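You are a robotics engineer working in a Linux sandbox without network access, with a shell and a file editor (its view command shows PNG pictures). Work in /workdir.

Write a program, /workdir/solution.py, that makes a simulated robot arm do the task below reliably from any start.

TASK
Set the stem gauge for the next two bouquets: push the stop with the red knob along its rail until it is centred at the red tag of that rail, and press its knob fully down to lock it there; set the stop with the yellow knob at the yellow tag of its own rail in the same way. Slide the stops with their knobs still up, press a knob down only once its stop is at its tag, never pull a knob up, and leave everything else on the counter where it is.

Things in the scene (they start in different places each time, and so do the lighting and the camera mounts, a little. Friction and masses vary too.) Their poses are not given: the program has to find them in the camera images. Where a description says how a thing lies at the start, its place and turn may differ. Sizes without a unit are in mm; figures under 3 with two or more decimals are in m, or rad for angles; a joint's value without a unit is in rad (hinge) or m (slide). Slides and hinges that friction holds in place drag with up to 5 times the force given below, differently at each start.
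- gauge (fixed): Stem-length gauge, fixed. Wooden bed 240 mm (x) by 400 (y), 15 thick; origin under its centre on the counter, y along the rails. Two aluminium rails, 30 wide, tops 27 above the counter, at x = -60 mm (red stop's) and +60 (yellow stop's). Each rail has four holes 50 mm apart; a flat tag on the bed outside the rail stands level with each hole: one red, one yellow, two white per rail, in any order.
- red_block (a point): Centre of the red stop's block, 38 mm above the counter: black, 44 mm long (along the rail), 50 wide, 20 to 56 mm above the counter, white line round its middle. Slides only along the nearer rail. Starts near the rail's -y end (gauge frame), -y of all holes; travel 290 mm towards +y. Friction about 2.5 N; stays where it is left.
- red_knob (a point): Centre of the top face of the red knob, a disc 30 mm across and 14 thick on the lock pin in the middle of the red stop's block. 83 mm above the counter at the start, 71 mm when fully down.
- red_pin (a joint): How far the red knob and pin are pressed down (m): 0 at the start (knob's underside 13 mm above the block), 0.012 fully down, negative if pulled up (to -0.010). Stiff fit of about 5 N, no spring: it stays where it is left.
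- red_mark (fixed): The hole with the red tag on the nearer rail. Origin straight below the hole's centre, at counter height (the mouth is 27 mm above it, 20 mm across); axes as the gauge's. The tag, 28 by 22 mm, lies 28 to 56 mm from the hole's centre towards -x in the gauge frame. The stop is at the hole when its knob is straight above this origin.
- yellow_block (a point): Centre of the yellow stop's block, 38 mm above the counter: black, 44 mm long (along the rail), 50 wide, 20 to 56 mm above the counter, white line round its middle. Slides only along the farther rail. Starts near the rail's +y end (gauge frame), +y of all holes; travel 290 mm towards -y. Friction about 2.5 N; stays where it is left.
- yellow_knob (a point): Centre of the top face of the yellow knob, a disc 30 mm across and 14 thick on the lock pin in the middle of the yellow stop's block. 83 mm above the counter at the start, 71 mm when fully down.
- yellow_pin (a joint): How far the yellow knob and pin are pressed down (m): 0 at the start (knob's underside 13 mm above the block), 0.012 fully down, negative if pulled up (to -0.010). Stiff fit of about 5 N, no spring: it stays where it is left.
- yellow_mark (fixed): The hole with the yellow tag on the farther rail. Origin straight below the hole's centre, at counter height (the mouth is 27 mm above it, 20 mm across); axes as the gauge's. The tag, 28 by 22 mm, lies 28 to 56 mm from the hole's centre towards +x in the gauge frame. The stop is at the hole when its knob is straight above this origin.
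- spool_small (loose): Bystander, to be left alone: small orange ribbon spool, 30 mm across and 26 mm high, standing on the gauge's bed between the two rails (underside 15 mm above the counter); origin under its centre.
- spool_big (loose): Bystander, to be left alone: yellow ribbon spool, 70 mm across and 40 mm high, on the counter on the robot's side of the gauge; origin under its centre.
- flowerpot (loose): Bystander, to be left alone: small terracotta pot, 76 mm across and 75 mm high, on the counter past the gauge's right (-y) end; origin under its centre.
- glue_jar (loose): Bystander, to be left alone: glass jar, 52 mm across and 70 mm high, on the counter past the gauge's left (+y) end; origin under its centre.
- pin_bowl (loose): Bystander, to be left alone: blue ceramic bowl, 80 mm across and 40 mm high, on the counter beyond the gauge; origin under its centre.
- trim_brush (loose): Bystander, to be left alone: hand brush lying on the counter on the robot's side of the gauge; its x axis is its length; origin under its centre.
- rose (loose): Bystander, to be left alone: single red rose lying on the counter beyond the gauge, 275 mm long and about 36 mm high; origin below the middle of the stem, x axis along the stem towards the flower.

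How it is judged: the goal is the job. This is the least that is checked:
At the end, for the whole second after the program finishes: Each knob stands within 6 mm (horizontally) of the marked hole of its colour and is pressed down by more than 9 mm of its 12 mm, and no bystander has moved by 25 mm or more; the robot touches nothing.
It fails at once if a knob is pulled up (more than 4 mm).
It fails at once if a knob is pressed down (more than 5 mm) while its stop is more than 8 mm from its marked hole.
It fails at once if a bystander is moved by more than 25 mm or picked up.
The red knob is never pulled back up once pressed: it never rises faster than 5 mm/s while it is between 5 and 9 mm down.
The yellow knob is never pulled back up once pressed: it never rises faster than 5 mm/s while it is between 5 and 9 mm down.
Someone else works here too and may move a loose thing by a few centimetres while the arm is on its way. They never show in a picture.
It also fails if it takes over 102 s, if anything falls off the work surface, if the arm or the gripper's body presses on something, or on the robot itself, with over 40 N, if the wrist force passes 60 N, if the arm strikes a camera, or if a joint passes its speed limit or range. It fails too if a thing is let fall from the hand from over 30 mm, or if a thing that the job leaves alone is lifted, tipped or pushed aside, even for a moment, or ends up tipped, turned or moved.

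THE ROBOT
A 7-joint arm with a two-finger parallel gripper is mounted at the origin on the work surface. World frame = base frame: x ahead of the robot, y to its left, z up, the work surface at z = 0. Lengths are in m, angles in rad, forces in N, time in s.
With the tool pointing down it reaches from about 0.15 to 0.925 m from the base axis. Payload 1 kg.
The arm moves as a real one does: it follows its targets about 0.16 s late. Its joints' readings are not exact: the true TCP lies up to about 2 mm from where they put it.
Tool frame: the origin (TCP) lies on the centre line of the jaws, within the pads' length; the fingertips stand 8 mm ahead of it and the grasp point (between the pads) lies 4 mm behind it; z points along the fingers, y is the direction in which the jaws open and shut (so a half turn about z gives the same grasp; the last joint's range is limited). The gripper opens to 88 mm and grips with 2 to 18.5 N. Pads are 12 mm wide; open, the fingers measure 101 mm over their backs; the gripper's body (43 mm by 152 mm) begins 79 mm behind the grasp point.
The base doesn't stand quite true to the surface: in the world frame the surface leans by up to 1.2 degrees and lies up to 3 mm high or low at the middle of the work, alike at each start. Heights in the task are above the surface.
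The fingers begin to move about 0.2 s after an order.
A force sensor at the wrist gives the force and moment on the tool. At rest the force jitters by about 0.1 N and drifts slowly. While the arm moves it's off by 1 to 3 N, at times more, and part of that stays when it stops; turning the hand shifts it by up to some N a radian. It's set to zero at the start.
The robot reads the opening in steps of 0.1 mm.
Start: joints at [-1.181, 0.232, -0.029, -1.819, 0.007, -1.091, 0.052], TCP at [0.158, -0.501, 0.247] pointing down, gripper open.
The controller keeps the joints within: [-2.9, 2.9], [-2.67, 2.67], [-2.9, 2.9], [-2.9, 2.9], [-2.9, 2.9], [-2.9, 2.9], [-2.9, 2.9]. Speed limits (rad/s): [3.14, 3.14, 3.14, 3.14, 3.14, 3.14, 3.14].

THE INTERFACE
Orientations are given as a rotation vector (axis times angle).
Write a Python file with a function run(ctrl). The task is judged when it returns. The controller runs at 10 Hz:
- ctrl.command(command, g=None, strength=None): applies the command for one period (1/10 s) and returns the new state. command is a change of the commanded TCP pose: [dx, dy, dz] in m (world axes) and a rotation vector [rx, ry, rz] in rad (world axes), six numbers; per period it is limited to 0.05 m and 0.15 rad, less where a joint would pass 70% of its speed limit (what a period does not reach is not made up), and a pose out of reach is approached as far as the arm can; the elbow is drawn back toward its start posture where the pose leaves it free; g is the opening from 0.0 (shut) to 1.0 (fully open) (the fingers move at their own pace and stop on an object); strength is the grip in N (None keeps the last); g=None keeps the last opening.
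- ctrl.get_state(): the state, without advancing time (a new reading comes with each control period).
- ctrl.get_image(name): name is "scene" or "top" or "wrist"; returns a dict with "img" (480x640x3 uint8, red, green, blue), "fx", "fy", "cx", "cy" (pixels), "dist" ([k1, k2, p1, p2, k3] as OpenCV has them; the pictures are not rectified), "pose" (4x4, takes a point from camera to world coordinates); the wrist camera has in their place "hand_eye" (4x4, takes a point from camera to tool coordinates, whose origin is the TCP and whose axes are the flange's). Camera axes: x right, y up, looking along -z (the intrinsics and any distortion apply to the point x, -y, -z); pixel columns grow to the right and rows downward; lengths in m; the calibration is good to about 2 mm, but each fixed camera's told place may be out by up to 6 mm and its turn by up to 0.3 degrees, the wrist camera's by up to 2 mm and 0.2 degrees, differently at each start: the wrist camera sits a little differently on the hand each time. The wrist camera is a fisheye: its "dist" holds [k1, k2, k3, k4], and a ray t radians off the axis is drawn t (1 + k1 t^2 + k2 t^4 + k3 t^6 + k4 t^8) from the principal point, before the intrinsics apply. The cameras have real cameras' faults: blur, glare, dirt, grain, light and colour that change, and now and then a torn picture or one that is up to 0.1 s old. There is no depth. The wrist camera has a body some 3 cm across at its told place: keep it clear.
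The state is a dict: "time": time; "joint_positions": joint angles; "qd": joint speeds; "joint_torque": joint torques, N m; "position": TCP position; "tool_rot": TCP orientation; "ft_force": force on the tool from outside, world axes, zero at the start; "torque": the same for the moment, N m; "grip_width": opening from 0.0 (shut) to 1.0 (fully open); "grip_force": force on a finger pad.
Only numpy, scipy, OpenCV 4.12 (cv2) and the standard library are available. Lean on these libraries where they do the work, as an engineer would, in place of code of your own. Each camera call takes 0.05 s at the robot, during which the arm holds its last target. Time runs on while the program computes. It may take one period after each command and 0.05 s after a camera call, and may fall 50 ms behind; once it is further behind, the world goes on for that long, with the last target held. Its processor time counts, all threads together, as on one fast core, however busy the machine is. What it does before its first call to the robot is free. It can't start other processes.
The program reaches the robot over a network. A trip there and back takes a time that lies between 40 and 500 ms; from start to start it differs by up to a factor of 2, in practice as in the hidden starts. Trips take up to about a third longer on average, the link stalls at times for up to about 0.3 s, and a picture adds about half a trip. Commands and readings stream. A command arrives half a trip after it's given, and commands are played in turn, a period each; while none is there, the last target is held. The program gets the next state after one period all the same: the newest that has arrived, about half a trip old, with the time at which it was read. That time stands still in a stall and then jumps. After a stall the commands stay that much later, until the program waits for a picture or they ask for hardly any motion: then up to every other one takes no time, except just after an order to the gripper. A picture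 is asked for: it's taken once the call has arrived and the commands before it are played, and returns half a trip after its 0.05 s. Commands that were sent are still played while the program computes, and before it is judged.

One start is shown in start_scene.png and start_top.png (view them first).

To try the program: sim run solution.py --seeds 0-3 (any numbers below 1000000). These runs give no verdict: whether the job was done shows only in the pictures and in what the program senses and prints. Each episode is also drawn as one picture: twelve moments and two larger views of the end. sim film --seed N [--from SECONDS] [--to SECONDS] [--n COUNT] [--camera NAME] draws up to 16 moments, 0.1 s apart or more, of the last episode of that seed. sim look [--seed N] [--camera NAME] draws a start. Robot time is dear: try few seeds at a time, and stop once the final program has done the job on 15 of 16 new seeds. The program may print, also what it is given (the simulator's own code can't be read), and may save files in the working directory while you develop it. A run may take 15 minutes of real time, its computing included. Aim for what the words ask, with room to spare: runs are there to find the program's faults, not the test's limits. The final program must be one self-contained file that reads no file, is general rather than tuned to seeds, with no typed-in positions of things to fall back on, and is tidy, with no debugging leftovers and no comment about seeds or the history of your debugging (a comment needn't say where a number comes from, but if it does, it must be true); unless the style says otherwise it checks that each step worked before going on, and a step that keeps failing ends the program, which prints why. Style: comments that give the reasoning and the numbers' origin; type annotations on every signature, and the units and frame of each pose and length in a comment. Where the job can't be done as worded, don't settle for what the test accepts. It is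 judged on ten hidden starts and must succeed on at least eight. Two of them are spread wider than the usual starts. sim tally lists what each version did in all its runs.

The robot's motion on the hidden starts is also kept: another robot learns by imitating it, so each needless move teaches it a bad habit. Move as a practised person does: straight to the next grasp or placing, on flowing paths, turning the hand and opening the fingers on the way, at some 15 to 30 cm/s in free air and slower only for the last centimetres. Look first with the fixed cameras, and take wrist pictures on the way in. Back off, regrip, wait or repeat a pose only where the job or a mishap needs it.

View /workdir/start_scene.png

View /workdir/start_top.png

```bash
cd /workdir; ls -la; sim --help; sim run --help; sim look --help; sim film --help; nproc; python3 -c "import cv2,scipy,numpy;print(cv2.__version__,scipy.__version__,numpy.__version__)"
```

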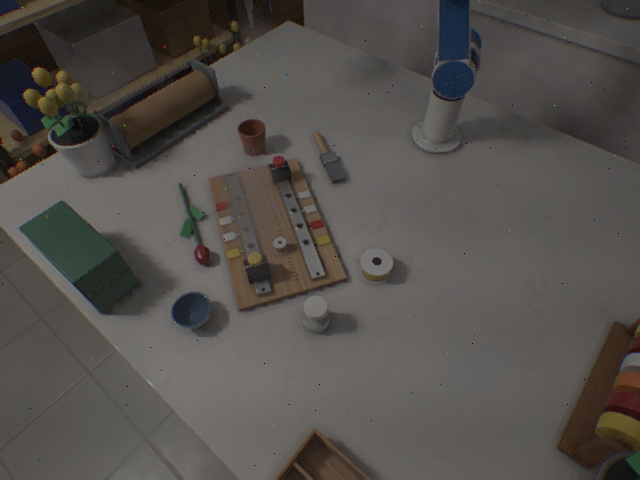

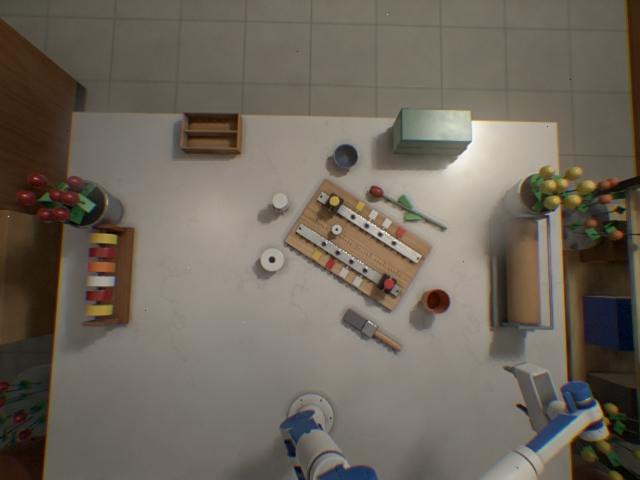

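```text
total 764
drwxr-xr-x  3 agent agent   4096 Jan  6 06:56 .
drwxr-xr-x 23 root  root    4096 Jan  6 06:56 ..
drwxr-xr-x  2 agent agent   4096 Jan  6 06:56 pics
-rw-r--r--  1 agent agent 386563 Jan  1  1970 start_scene.png
-rw-r--r--  1 agent agent 379128 Jan  1  1970 start_top.png
usage: sim [-h] {run,look,film,tally} ...

positional arguments:
  {run,look,film,tally}

options:
  -h, --help            show this help message and exit
usage: sim run [-h] [--seeds SEEDS] [--film] program

positional arguments:
  program

options:
  -h, --help     show this help message and exit
  --seeds SEEDS
  --film
usage: sim look [-h] [--seed SEED] [--camera CAMERA]

options:
  -h, --help       show this help message and exit
  --seed SEED
  --camera CAMERA
usage: sim film [-h] [--seed SEED] [--from START] [--to STOP] [--n N]
                [--camera CAMERA]

options:
  -h, --help       show this help message and exit
  --seed SEED
  --from START
  --to STOP
  --n N
  --camera CAMERA
4
4.12.0 1.16.1 2.3.5
```

```bash
cd /workdir; mkdir -p data; cat > probe.py <<'E'
import numpy as np, pickle, time
def run(ctrl):
    d={n:ctrl.get_image(n) for n in ("top","scene","wrist")}
    d['state']=ctrl.get_state()
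    np.set_printoptions(precision=4,suppress=True)
    for n in ("top","scene","wrist"):
        print(n,{k:v for k,v in d[n].items() if k!='img'})
    print(d['state'])
    pickle.dump(d,open('data/p%d.pkl'%int(time.time()*1000),'wb'))
E
sim run probe.py --seeds 0; for s in 1 2 3; do sim look --seed $s; done; sim look --seed 1 --camera wrist; ls pics data
```

```text
seed 0: ran (2.42 s)
  peaks (forces smoothed over 0.04 s; joint_speed as a share of its limit): {'wrist_N': 0.01, 'joint_speed': 0.0}
  printed:
    top {'fx': 391.46, 'fy': 391.02, 'cx': 321.97, 'cy': 241.88, 'dist': array([-0.0517,  0.0628,  0.0005,  0.001 , -0.0213]), 'pose': array([[-0.0073,  0.9951, -0.0981,  0.4067],
           [-1.    , -0.0071,  0.0024, -0.0171],
           [ 0.0017,  0.0982,  0.9952,  1.2111],
           [ 0.    ,  0.    ,  0.    ,  1.    ]])}
    scene {'fx': 414.6066666666666, 'fy': 414.6066666666666, 'cx': 319.5, 'cy': 239.5, 'dist': array([-0.,  0.,  0.,  0.,  0.]), 'pose': array([[-0.6798, -0.5914,  0.4337,  0.8979],
           [ 0.7333, -0.5579,  0.3886,  0.3484],
           [ 0.0122,  0.5822,  0.813 ,  0.8064],
           [ 0.    ,  0.    ,  0.    ,  1.    ]])}
    wrist {'fx': 213.0, 'fy': 213.1, 'cx': 319.5, 'cy': 239.5, 'dist': array([-0.0129, -0.0052,  0.    ,  0.    ]), 'hand_eye': array([[ 0.0004,  0.9566,  0.2914,  0.0778],
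           [ 1.    , -0.0006,  0.0004,  0.0062],
           [ 0.0005,  0.2914, -0.9566, -0.1403],
           [ 0.    ,  0.    ,  0.    ,  1.    ]])}
    {'time': 1.0083, 'joint_positions': array([-1.1815,  0.2322, -0.0286, -1.8203,  0.0076, -1.091 ,  0.0521]), 'qd': array([-0.    ,  0.0003,  0.0001, -0.0007,  0.    ,  0.0009,  0.0006]), 'joint_torque': array([  0.049 , -10.8656,  -0.2979,   5.8405,  -0.2189,   0.0048,
             0.0249]), 'position': array([ 0.158 , -0.5002,  0.2458]), 'tool_rot': array([-2.533 ,  1.8565,  0.0023]), 'ft_force': array([ 0.0717,  0.0079, -0.1484]), 'torque': array([0.0129, 0.0009, 0.0044]), 'grip_force': 0.0, 'grip_width': 1.0005447117566952}
1 run
picture: /workdir/pics/look_1.png
picture: /workdir/pics/look_2.png
picture: /workdir/pics/look_3.png
picture: /workdir/pics/look_4.png
data:
p1799218618452.pkl

pics:
look_1.png
look_2.png
look_3.png
look_4.png
```

View /workdir/pics/look_1.png

View /workdir/pics/look_2.png

View /workdir/pics/look_3.png

View /workdir/pics/look_4.png

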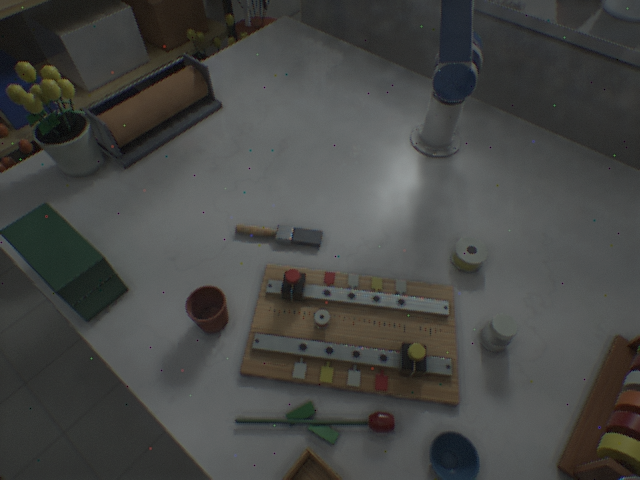

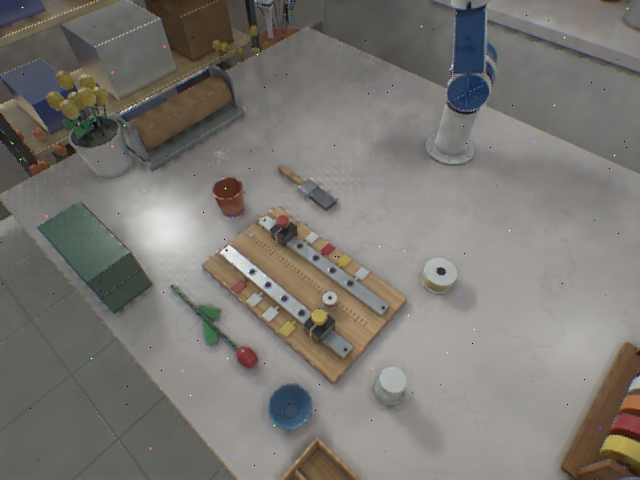

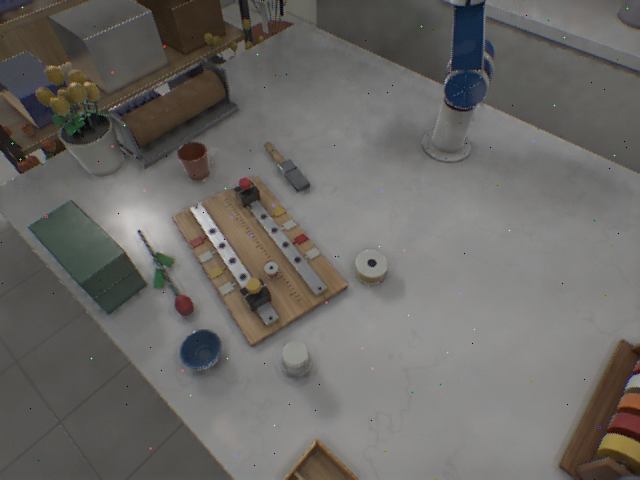

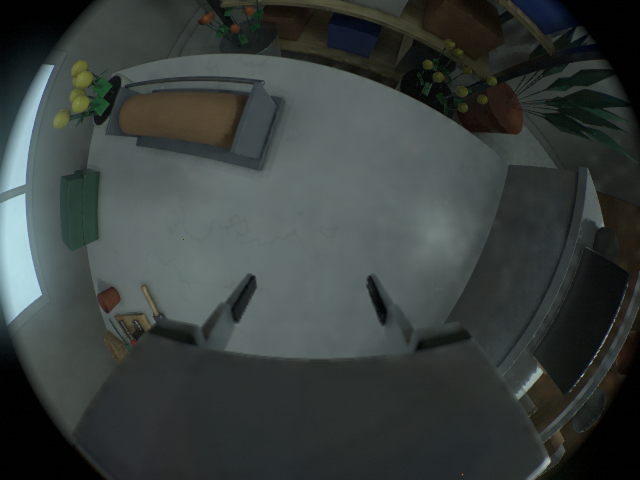

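```bash
cd /workdir; sed -i '/print/d;/for n in ("top","scene","wrist"):$/d' probe.py; cat probe.py; sim run probe.py --seeds 1-9 | grep seed; cat > mont.py <<'E'
import pickle,glob,cv2,numpy as np
fs=sorted(glob.glob('data/p*.pkl'))
ims=[pickle.load(open(f,'rb'))['top']['img'][90:400,130:530] for f in fs]
while len(ims)%4: ims.append(ims[0]*0)
cv2.imwrite('m.png',np.vstack([np.hstack(ims[i:i+4]) for i in range(0,len(ims),4)])[...,::-1])
E
python3 mont.py
```

View /workdir/m.png

```text
import numpy as np, pickle, time
def run(ctrl):
    d={n:ctrl.get_image(n) for n in ("top","scene","wrist")}
    d['state']=ctrl.get_state()
    pickle.dump(d,open('data/p%d.pkl'%int(time.time()*1000),'wb'))
seed 1: ran (1.98 s)
seed 2: ran (2.07 s)
seed 3: ran (2.2 s)
seed 4: ran (2.13 s)
seed 5: ran (2.34 s)
seed 6: ran (2.16 s)
seed 7: ran (2.07 s)
seed 8: ran (2.02 s)
seed 9: ran (2.02 s)
```

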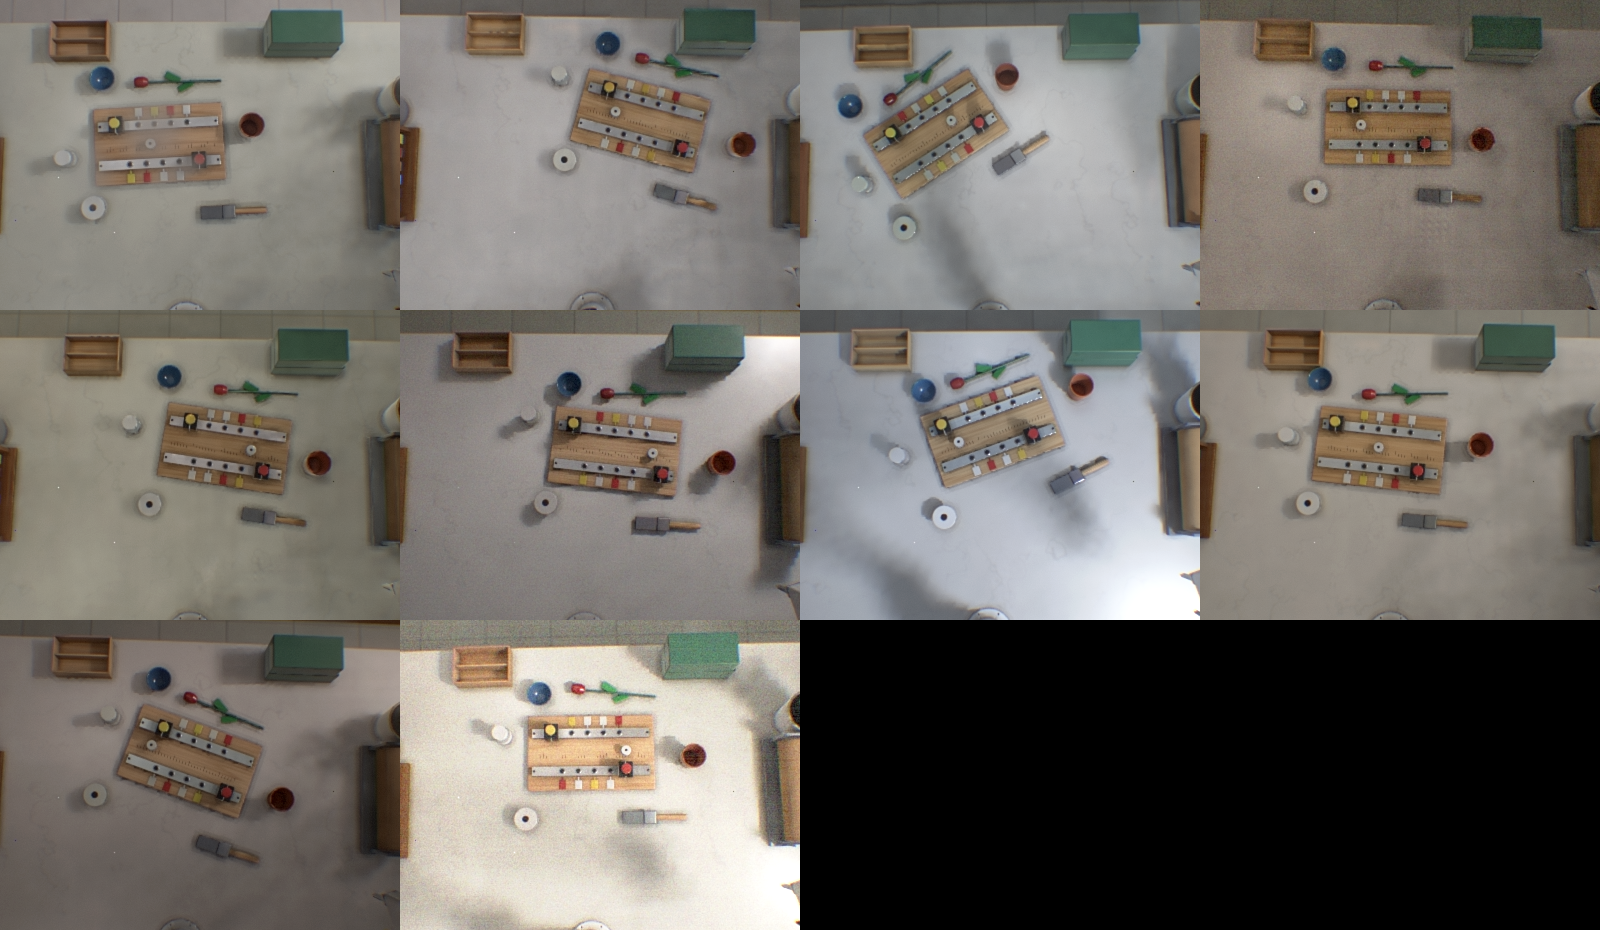

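```bash
cd /workdir; cat > v0.py <<'E'
import numpy as np, cv2, pickle, glob, time
def project(s,P):
    T=np.linalg.inv(s['pose']); q=(P@T[:3,:3].T+T[:3,3])*[1,-1,-1]
    d=s['dist']
    if len(d)==4:
        r=np.hypot(q[...,0],q[...,1])+1e-12; t=np.arctan2(r,q[...,2]); t2=t*t
        k=t*(1+t2*(d[0]+t2*(d[1]+t2*(d[2]+t2*d[3]))))/r
        x,y=q[...,0]*k,q[...,1]*k
    else:
        a,b=q[...,0]/q[...,2],q[...,1]/q[...,2]; r2=a*a+b*b
        k=1+r2*(d[0]+r2*(d[1]+r2*d[4]))
        x=a*k+2*d[2]*a*b+d[3]*(r2+2*a*a); y=b*k+d[2]*(r2+2*b*b)+2*d[3]*a*b
    return np.stack([s['fx']*x+s['cx'],s['fy']*y+s['cy']],-1)
def frame(x,y,a):
    T=np.eye(4);T[:2,:2]=[[np.cos(a),-np.sin(a)],[np.sin(a),np.cos(a)]];T[:2,3]=x,y;return T
def rect(s,T,xs,ys,z):
    X,Y=np.meshgrid(xs,ys,indexing='ij');P=np.stack([X,Y,X*0+z],-1)@T[:3,:3].T+T[:3,3]
    uv=project(s,P).astype(np.float32)
    return cv2.remap(s['img'],uv[...,0],uv[...,1],cv2.INTER_LINEAR)
def coarse(s):
    st=.005; xs=np.arange(.0,1.05,st); ys=np.arange(-.7,.7,st)
    im=rect(s,np.eye(4),xs,ys,.02).astype(np.float32)
    w=np.log((im[...,0]+8)/(im[...,2]+8)); w=np.clip(w-np.median(w),0,.5)
    g=np.arange(-50,51)*st; X,Y=np.meshgrid(g,g,indexing='ij'); best=(-1,)
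    for a in np.radians(np.arange(-90,90,3)):
        u=X*np.cos(a)+Y*np.sin(a); v=-X*np.sin(a)+Y*np.cos(a)
        t=((abs(u)<.12)&(abs(v)<.2)&~((abs(abs(u)-.06)<.015)&(abs(v)<.18))).astype(np.float32)
        r=cv2.matchTemplate(w,t,cv2.TM_CCOEFF_NORMED); _,m,_,l=cv2.minMaxLoc(r)
        if m>best[0]: best=(m,xs[l[1]+50],ys[l[0]+50],a)
    return best
if __name__=='__main__':
    out=[]
    for f in sorted(glob.glob('data/p*.pkl')):
        d=pickle.load(open(f,'rb')); t=time.process_time(); b=coarse(d['top']); print(np.round(b,3),time.process_time()-t)
        out.append(np.hstack([rect(d[c],frame(*b[1:]),np.arange(-.14,.14,.001),np.arange(-.22,.22,.001),.027) for c in('top','scene')]))
    cv2.imwrite('m.png',np.vstack([np.hstack(out[i:i+2]) for i in range(0,10,2)])[...,::-1])
E
python3 v0.py
```

View /workdir/m.png

```text
[0.785 0.55  0.08  0.052] 0.15757300199999996
[ 0.872  0.61  -0.14  -0.262] 0.09170739000000006
[0.749 0.585 0.175 0.576] 0.09242511099999995
[ 0.84   0.61  -0.005  0.   ] 0.08964092700000004
[ 0.84   0.575 -0.1   -0.157] 0.09147577600000001
[ 0.84   0.565 -0.09  -0.105] 0.090294184
[ 0.838  0.61  -0.015  0.314] 0.0913679220000001
[ 0.85   0.56   0.045 -0.105] 0.093231069
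[ 0.853  0.555 -0.02  -0.314] 0.09109218799999996
[ 0.851  0.595 -0.01   0.   ] 0.09338771000000001
```

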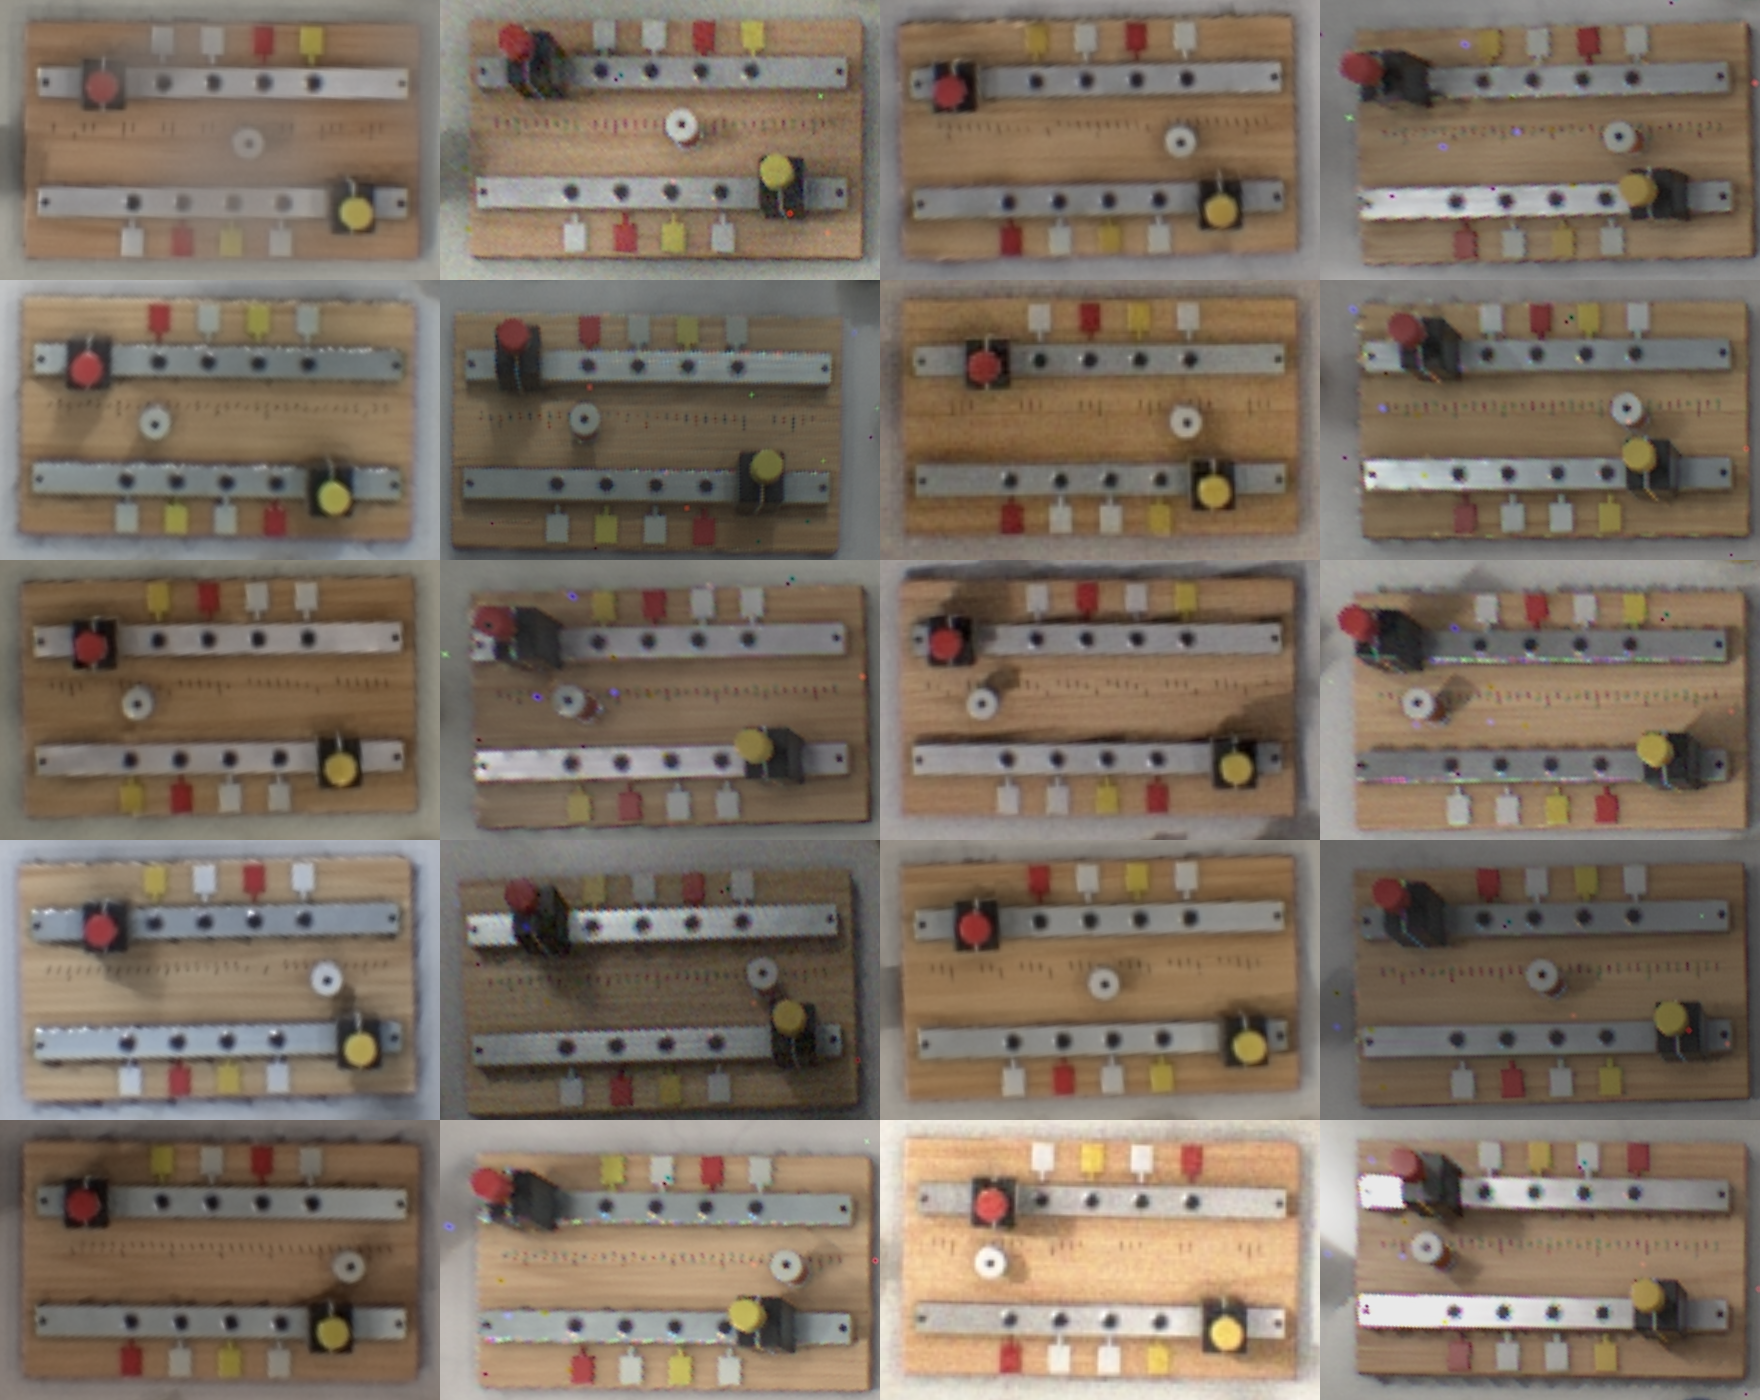

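```bash
cd /workdir; python3 - <<'E'
src=open('v0.py').read().split("if __name__")[0]
open('ex1.py','w').write(src+'''
from scipy.spatial.transform import Rotation as R
def run(ctrl):
    top=ctrl.get_image('top'); b=coarse(top); G=frame(*b[1:]); log=[]; pics=[]
    s=ctrl.get_state(); cur=[np.array(s['position']),R.from_rotvec(s['tool_rot'])]
    Rt=R.from_matrix(G[:3,:3]@np.diag([1,-1,-1]))
    def go(p,T,g=None,rot=Rt):
        p=G[:3,:3]@p+G[:3,3]; n=int(T*10); d=p-cur[0]; w=(rot*cur[1].inv()).as_rotvec(); u0=0; p0=cur[0]
        for i in range(1,n+1):
            t=i/n;u=t**3*(10-15*t+6*t*t); s=ctrl.command(np.r_[d,w]*(u-u0),g);u0=u; log.append((p0+d*u,s))
        cur[:]=p,rot
    def pic(k=6):
        for i in range(k): log.append((cur[0],ctrl.command(np.zeros(6))))
        t0=ctrl.get_state()['time']; im=ctrl.get_image('wrist'); s=ctrl.get_state(); print(t0,s['time'],(s['position']-cur[0])*1000); pics.append((im,s))
    go(np.array([-.06,-.19,.16]),2.5,0.);pic()
    go(np.array([-.06,-.19,.10]),.8);pic()
    go(np.array([-.06,.04,.105]),1.5);pic()
    go(np.array([.06,.19,.11]),1.5);pic()
    go(np.array([.06,.0,.11]),1.5);pic()
    pickle.dump((G,log,pics),open('data/ex1.pkl','wb'))
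''')
E
sim run ex1.py --seeds 1; python3 - <<'E'
import pickle,numpy as np,cv2
np.set_printoptions(precision=1,suppress=True,linewidth=200)
G,log,pics=pickle.load(open('/workdir/data/ex1.pkl','rb'))
for c,s in log[:75]: print(round(s['time'],2),c*1e3,s['position']*1e3,s['ft_force'],round(s['grip_width'],2))
ims=[p[0]['img'] for p in pics]+[pics[0][0]['img']*0]
cv2.imwrite('/workdir/m.png',np.vstack([np.hstack(ims[:3]),np.hstack(ims[3:])])[...,::-1])
E
```

View /workdir/m.png

```text
seed 1: ran (13.53 s)
  peaks (forces smoothed over 0.04 s; joint_speed as a share of its limit): {'wrist_N': 0.38, 'joint_speed': 0.21}
  printed:
    3.25 3.5 [-2.07972442 -2.72933683  1.11350098]
    4.9 5.1417 [-2.10730172 -2.64341714  1.06884613]
    7.2333 7.5083 [-2.11250051 -2.78955713  1.29907562]
    9.5917 9.8333 [-1.98522297 -2.65414805  1.10894607]
    11.9417 12.175 [-1.94307738 -2.81204109  1.10760187]
seed 1 drawn, picture: /workdir/pics/film_11_1.png
1 run
0.25 [ 158.2 -499.9  245.7] [ 158.  -500.2  245.8] [-0.1  0.  -0.3] 1.0
0.37 [ 160.1 -498.   245.4] [ 158.  -500.2  245.8] [ 0.3 -0.1 -0. ] 1.0
0.46 [ 164.8 -493.2  244.6] [ 158.  -500.2  245.8] [-0.3 -0.3 -0.2] 1.0
0.55 [ 173.2 -484.8  243.1] [ 158.2 -500.   245.7] [0.  0.2 0.5] 0.94
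0.67 [ 185.8 -472.2  240.8] [ 161.3 -496.9  245.3] [-0.6  0.1 -0.7] 0.72
0.76 [ 202.7 -455.1  237.8] [ 167.1 -491.3  244.4] [-0.3  0.6 -1.4] 0.53
0.85 [ 224.1 -433.7  234. ] [ 176.  -482.5  243. ] [-0.9 -0.6 -0.4] 0.33
0.96 [ 249.4 -408.1  229.4] [ 191.  -467.8  240.5] [ 1.1 -0.2 -0.9] 0.1
1.07 [ 278.4 -378.9  224.3] [ 211.1 -448.1  237.1] [-1.8 -0.3  0.3] 0.01
1.14 [ 310.4 -346.8  218.5] [ 227.7 -431.7  234.2] [-1.9  0.1 -1.8] 0.01
1.27 [ 344.6 -312.4  212.4] [ 260.2 -399.5  228.6] [0.7 1.3 0.6] 0.01
1.37 [ 380.1 -276.7  206.1] [ 290.  -369.9  223.4] [1.7 1.3 1.8] 0.01
1.46 [ 416.  -240.5  199.7] [ 319.5 -340.4  218.2] [ 1.7  2.7 -1.7] 0.01
1.55 [ 451.6 -204.8  193.3] [ 350.5 -309.4  213.5] [-0.1  1.7  0.4] 0.01
1.67 [ 485.7 -170.4  187.2] [ 390.1 -269.   206.6] [-2.2  3.3 -0.1] 0.01
1.77 [ 517.7 -138.2  181.5] [ 422.  -235.2  200.1] [-1.7  1.9  0.6] 0.01
1.86 [ 546.7 -109.1  176.3] [ 452.8 -204.2  194.6] [0.2 2.3 4.8] 0.01
1.96 [572.1 -83.5 171.8] [ 486.  -170.6  188.8] [ 0.5  1.4 -0.6] 0.01
2.06 [593.4 -62.1 168. ] [ 517.5 -138.9  183.3] [-1.4  1.9  0.3] 0.01
2.16 [610.3 -45.  165. ] [ 545.7 -109.9  178.2] [ 2.1  2.8 -1.2] 0.01
2.27 [622.9 -32.4 162.7] [572.1 -82.5 173.3] [2.1 1.5 1.2] 0.01
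2.36 [631.3 -23.9 161.2] [590.8 -63.1 169.9] [0.2 1.8 0.8] 0.01
2.46 [636.  -19.2 160.4] [607.  -46.2 166.8] [ 0.3  1.5 -0.2] 0.01
2.56 [637.9 -17.3 160.1] [619.5 -32.8 164.6] [ 0.4  2.9 -1.2] 0.01
2.67 [638.2 -17.  160. ] [628.5 -24.4 162.9] [0.3 1.8 1.1] 0.01
2.76 [638.2 -17.  160. ] [632.7 -21.6 161.9] [-0.3  1.3  0.9] 0.01
2.85 [638.2 -17.  160. ] [634.7 -20.4 161.5] [0.4 1.6 0.1] 0.01
2.97 [638.2 -17.  160. ] [635.5 -20.1 161.3] [-0.2  1.6  0. ] 0.01
3.06 [638.2 -17.  160. ] [635.7 -20.1 161.3] [0.1 1.3 0.1] 0.01
3.16 [638.2 -17.  160. ] [635.7 -20.  161.2] [ 0.   1.3 -0.1] 0.01
3.25 [638.2 -17.  160. ] [635.9 -19.9 161.2] [ 0.2  1.7 -0.2] 0.01
3.61 [638.2 -17.  159. ] [636.1 -19.6 161.1] [-0.1  1.7 -0.1] 0.01
3.71 [638.2 -17.  153.8] [636.2 -19.5 161. ] [ 0.1  1.7 -0.3] 0.01
3.81 [638.2 -17.  143.5] [636.3 -19.6 160.4] [-0.2  1.6 -0.1] 0.01
3.9 [638.2 -17.  130. ] [637.  -19.7 158.1] [-0.7  1.7  0. ] 0.01
4.01 [638.2 -17.  116.5] [637.8 -19.8 151. ] [-0.5  2.2 -0.7] 0.01
4.08 [638.2 -17.  106.2] [637.3 -19.7 143. ] [-0.   1.4  0.3] 0.01
4.21 [638.2 -17.  101. ] [636.5 -19.6 126.8] [ 0.6  0.9 -0.1] 0.01
4.31 [638.2 -17.  100. ] [636.  -19.6 114.8] [ 1.1  1.2 -0.4] 0.01
4.38 [638.2 -17.  100. ] [635.9 -19.6 108.2] [0.1 1.9 0.4] 0.01
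4.49 [638.2 -17.  100. ] [635.9 -19.6 103.1] [0.  1.8 0.1] 0.01
4.61 [638.2 -17.  100. ] [635.9 -19.6 101.5] [ 0.3  1.4 -0. ] 0.01
4.7 [638.2 -17.  100. ] [635.4 -19.6 101. ] [ 0.   1.1 -0.2] 0.01
4.8 [638.2 -17.  100. ] [635.3 -19.6 100.8] [0.2 1.7 0.2] 0.01
4.9 [638.2 -17.  100. ] [635.7 -19.6 101. ] [-0.   1.4  0.3] 0.01
5.25 [637.8 -16.5 100. ] [636.1 -19.6 101.1] [-0.1  1.4 -0.1] 0.01
5.33 [635.8 -13.3 100.1] [636.1 -19.6 101.1] [-0.1  1.3  0.4] 0.01
5.42 [630.9  -5.9 100.3] [636.  -19.4 101.1] [ 0.1  1.3 -0.1] 0.01
5.54 [622.9   6.5 100.6] [635.7 -17.6 100.9] [0.9 1.4 0.6] 0.01
5.65 [611.9  23.5 101. ] [632.1 -12.2 100.5] [ 0.8  1.3 -0.9] 0.01
5.73 [598.4  44.2 101.6] [626.7  -4.6 100.7] [-0.2  2.3 -0.1] 0.01
5.83 [583.3  67.4 102.2] [618.7   7.7 101.3] [-0.3  1.4 -0.2] 0.01
5.94 [567.7  91.4 102.8] [605.5  28.6 102.2] [-0.3  1.3 -0.6] 0.01
6.04 [552.7 114.6 103.4] [592.   49.5 102.9] [-0.   0.5  0.9] 0.01
6.13 [539.2 135.4 104. ] [579.8  68.6 103.4] [ 1.1  2.2 -0.3] 0.01
6.25 [528.2 152.4 104.4] [562.8  94.7 104.1] [0.2 2.8 1.3] 0.01
6.35 [520.1 164.7 104.7] [548.4 116.8 104.8] [-0.8  1.5 -0.9] 0.01
6.44 [515.3 172.2 104.9] [536.5 134.9 105.3] [ 0.8  2.1 -0.1] 0.01
6.54 [513.2 175.4 105. ] [525.9 151.  105.7] [-0.3  2.5 -0. ] 0.01
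6.63 [512.9 175.9 105. ] [518.8 161.8 106. ] [0.2 1.3 0.2] 0.01
6.73 [512.9 175.9 105. ] [514.2 168.7 106.1] [-0.4  0.6  0.7] 0.01
6.85 [512.9 175.9 105. ] [511.8 172.  106.1] [ 0.1  1.9 -0.3] 0.01
6.92 [512.9 175.9 105. ] [511.4 172.5 106.1] [-0.   1.8 -0.1] 0.01
7.05 [512.9 175.9 105. ] [510.8 172.6 106.2] [ 0.5  1.4 -0.3] 0.01
7.13 [512.9 175.9 105. ] [510.5 172.5 106.2] [0.1 1.7 0.3] 0.01
7.23 [512.9 175.9 105. ] [510.2 172.5 106.3] [ 0.2  1.2 -0.2] 0.01
7.61 [512.9 176.4 105. ] [510.8 173.2 106.2] [-0.1  1.5  0.1] 0.01
7.7 [513.3 179.5 105.1] [510.8 173.3 106.1] [0.2 1.2 0.1] 0.01
7.8 [514.  186.9 105.3] [510.9 173.5 106.1] [-0.2  1.3  0.7] 0.01
7.91 [515.2 199.2 105.6] [511.3 175.1 106.2] [0.1 1.  0.3] 0.01
8.01 [516.9 216.  106. ] [511.7 179.5 106.3] [-0.5  1.6  0.6] 0.01
8.09 [518.9 236.5 106.6] [512.4 186.4 106.5] [-0.3  1.5  0.1] 0.01
8.2 [521.2 259.5 107.2] [513.9 200.1 106.9] [ 0.2  2.8 -0.9] 0.01
8.31 [523.5 283.4 107.8] [516.2 217.8 107.4] [-1.1  2.2  0.7] 0.01
8.41 [525.8 306.3 108.4] [518.4 238.4 108. ] [1.3 0.8 0.8] 0.01
```

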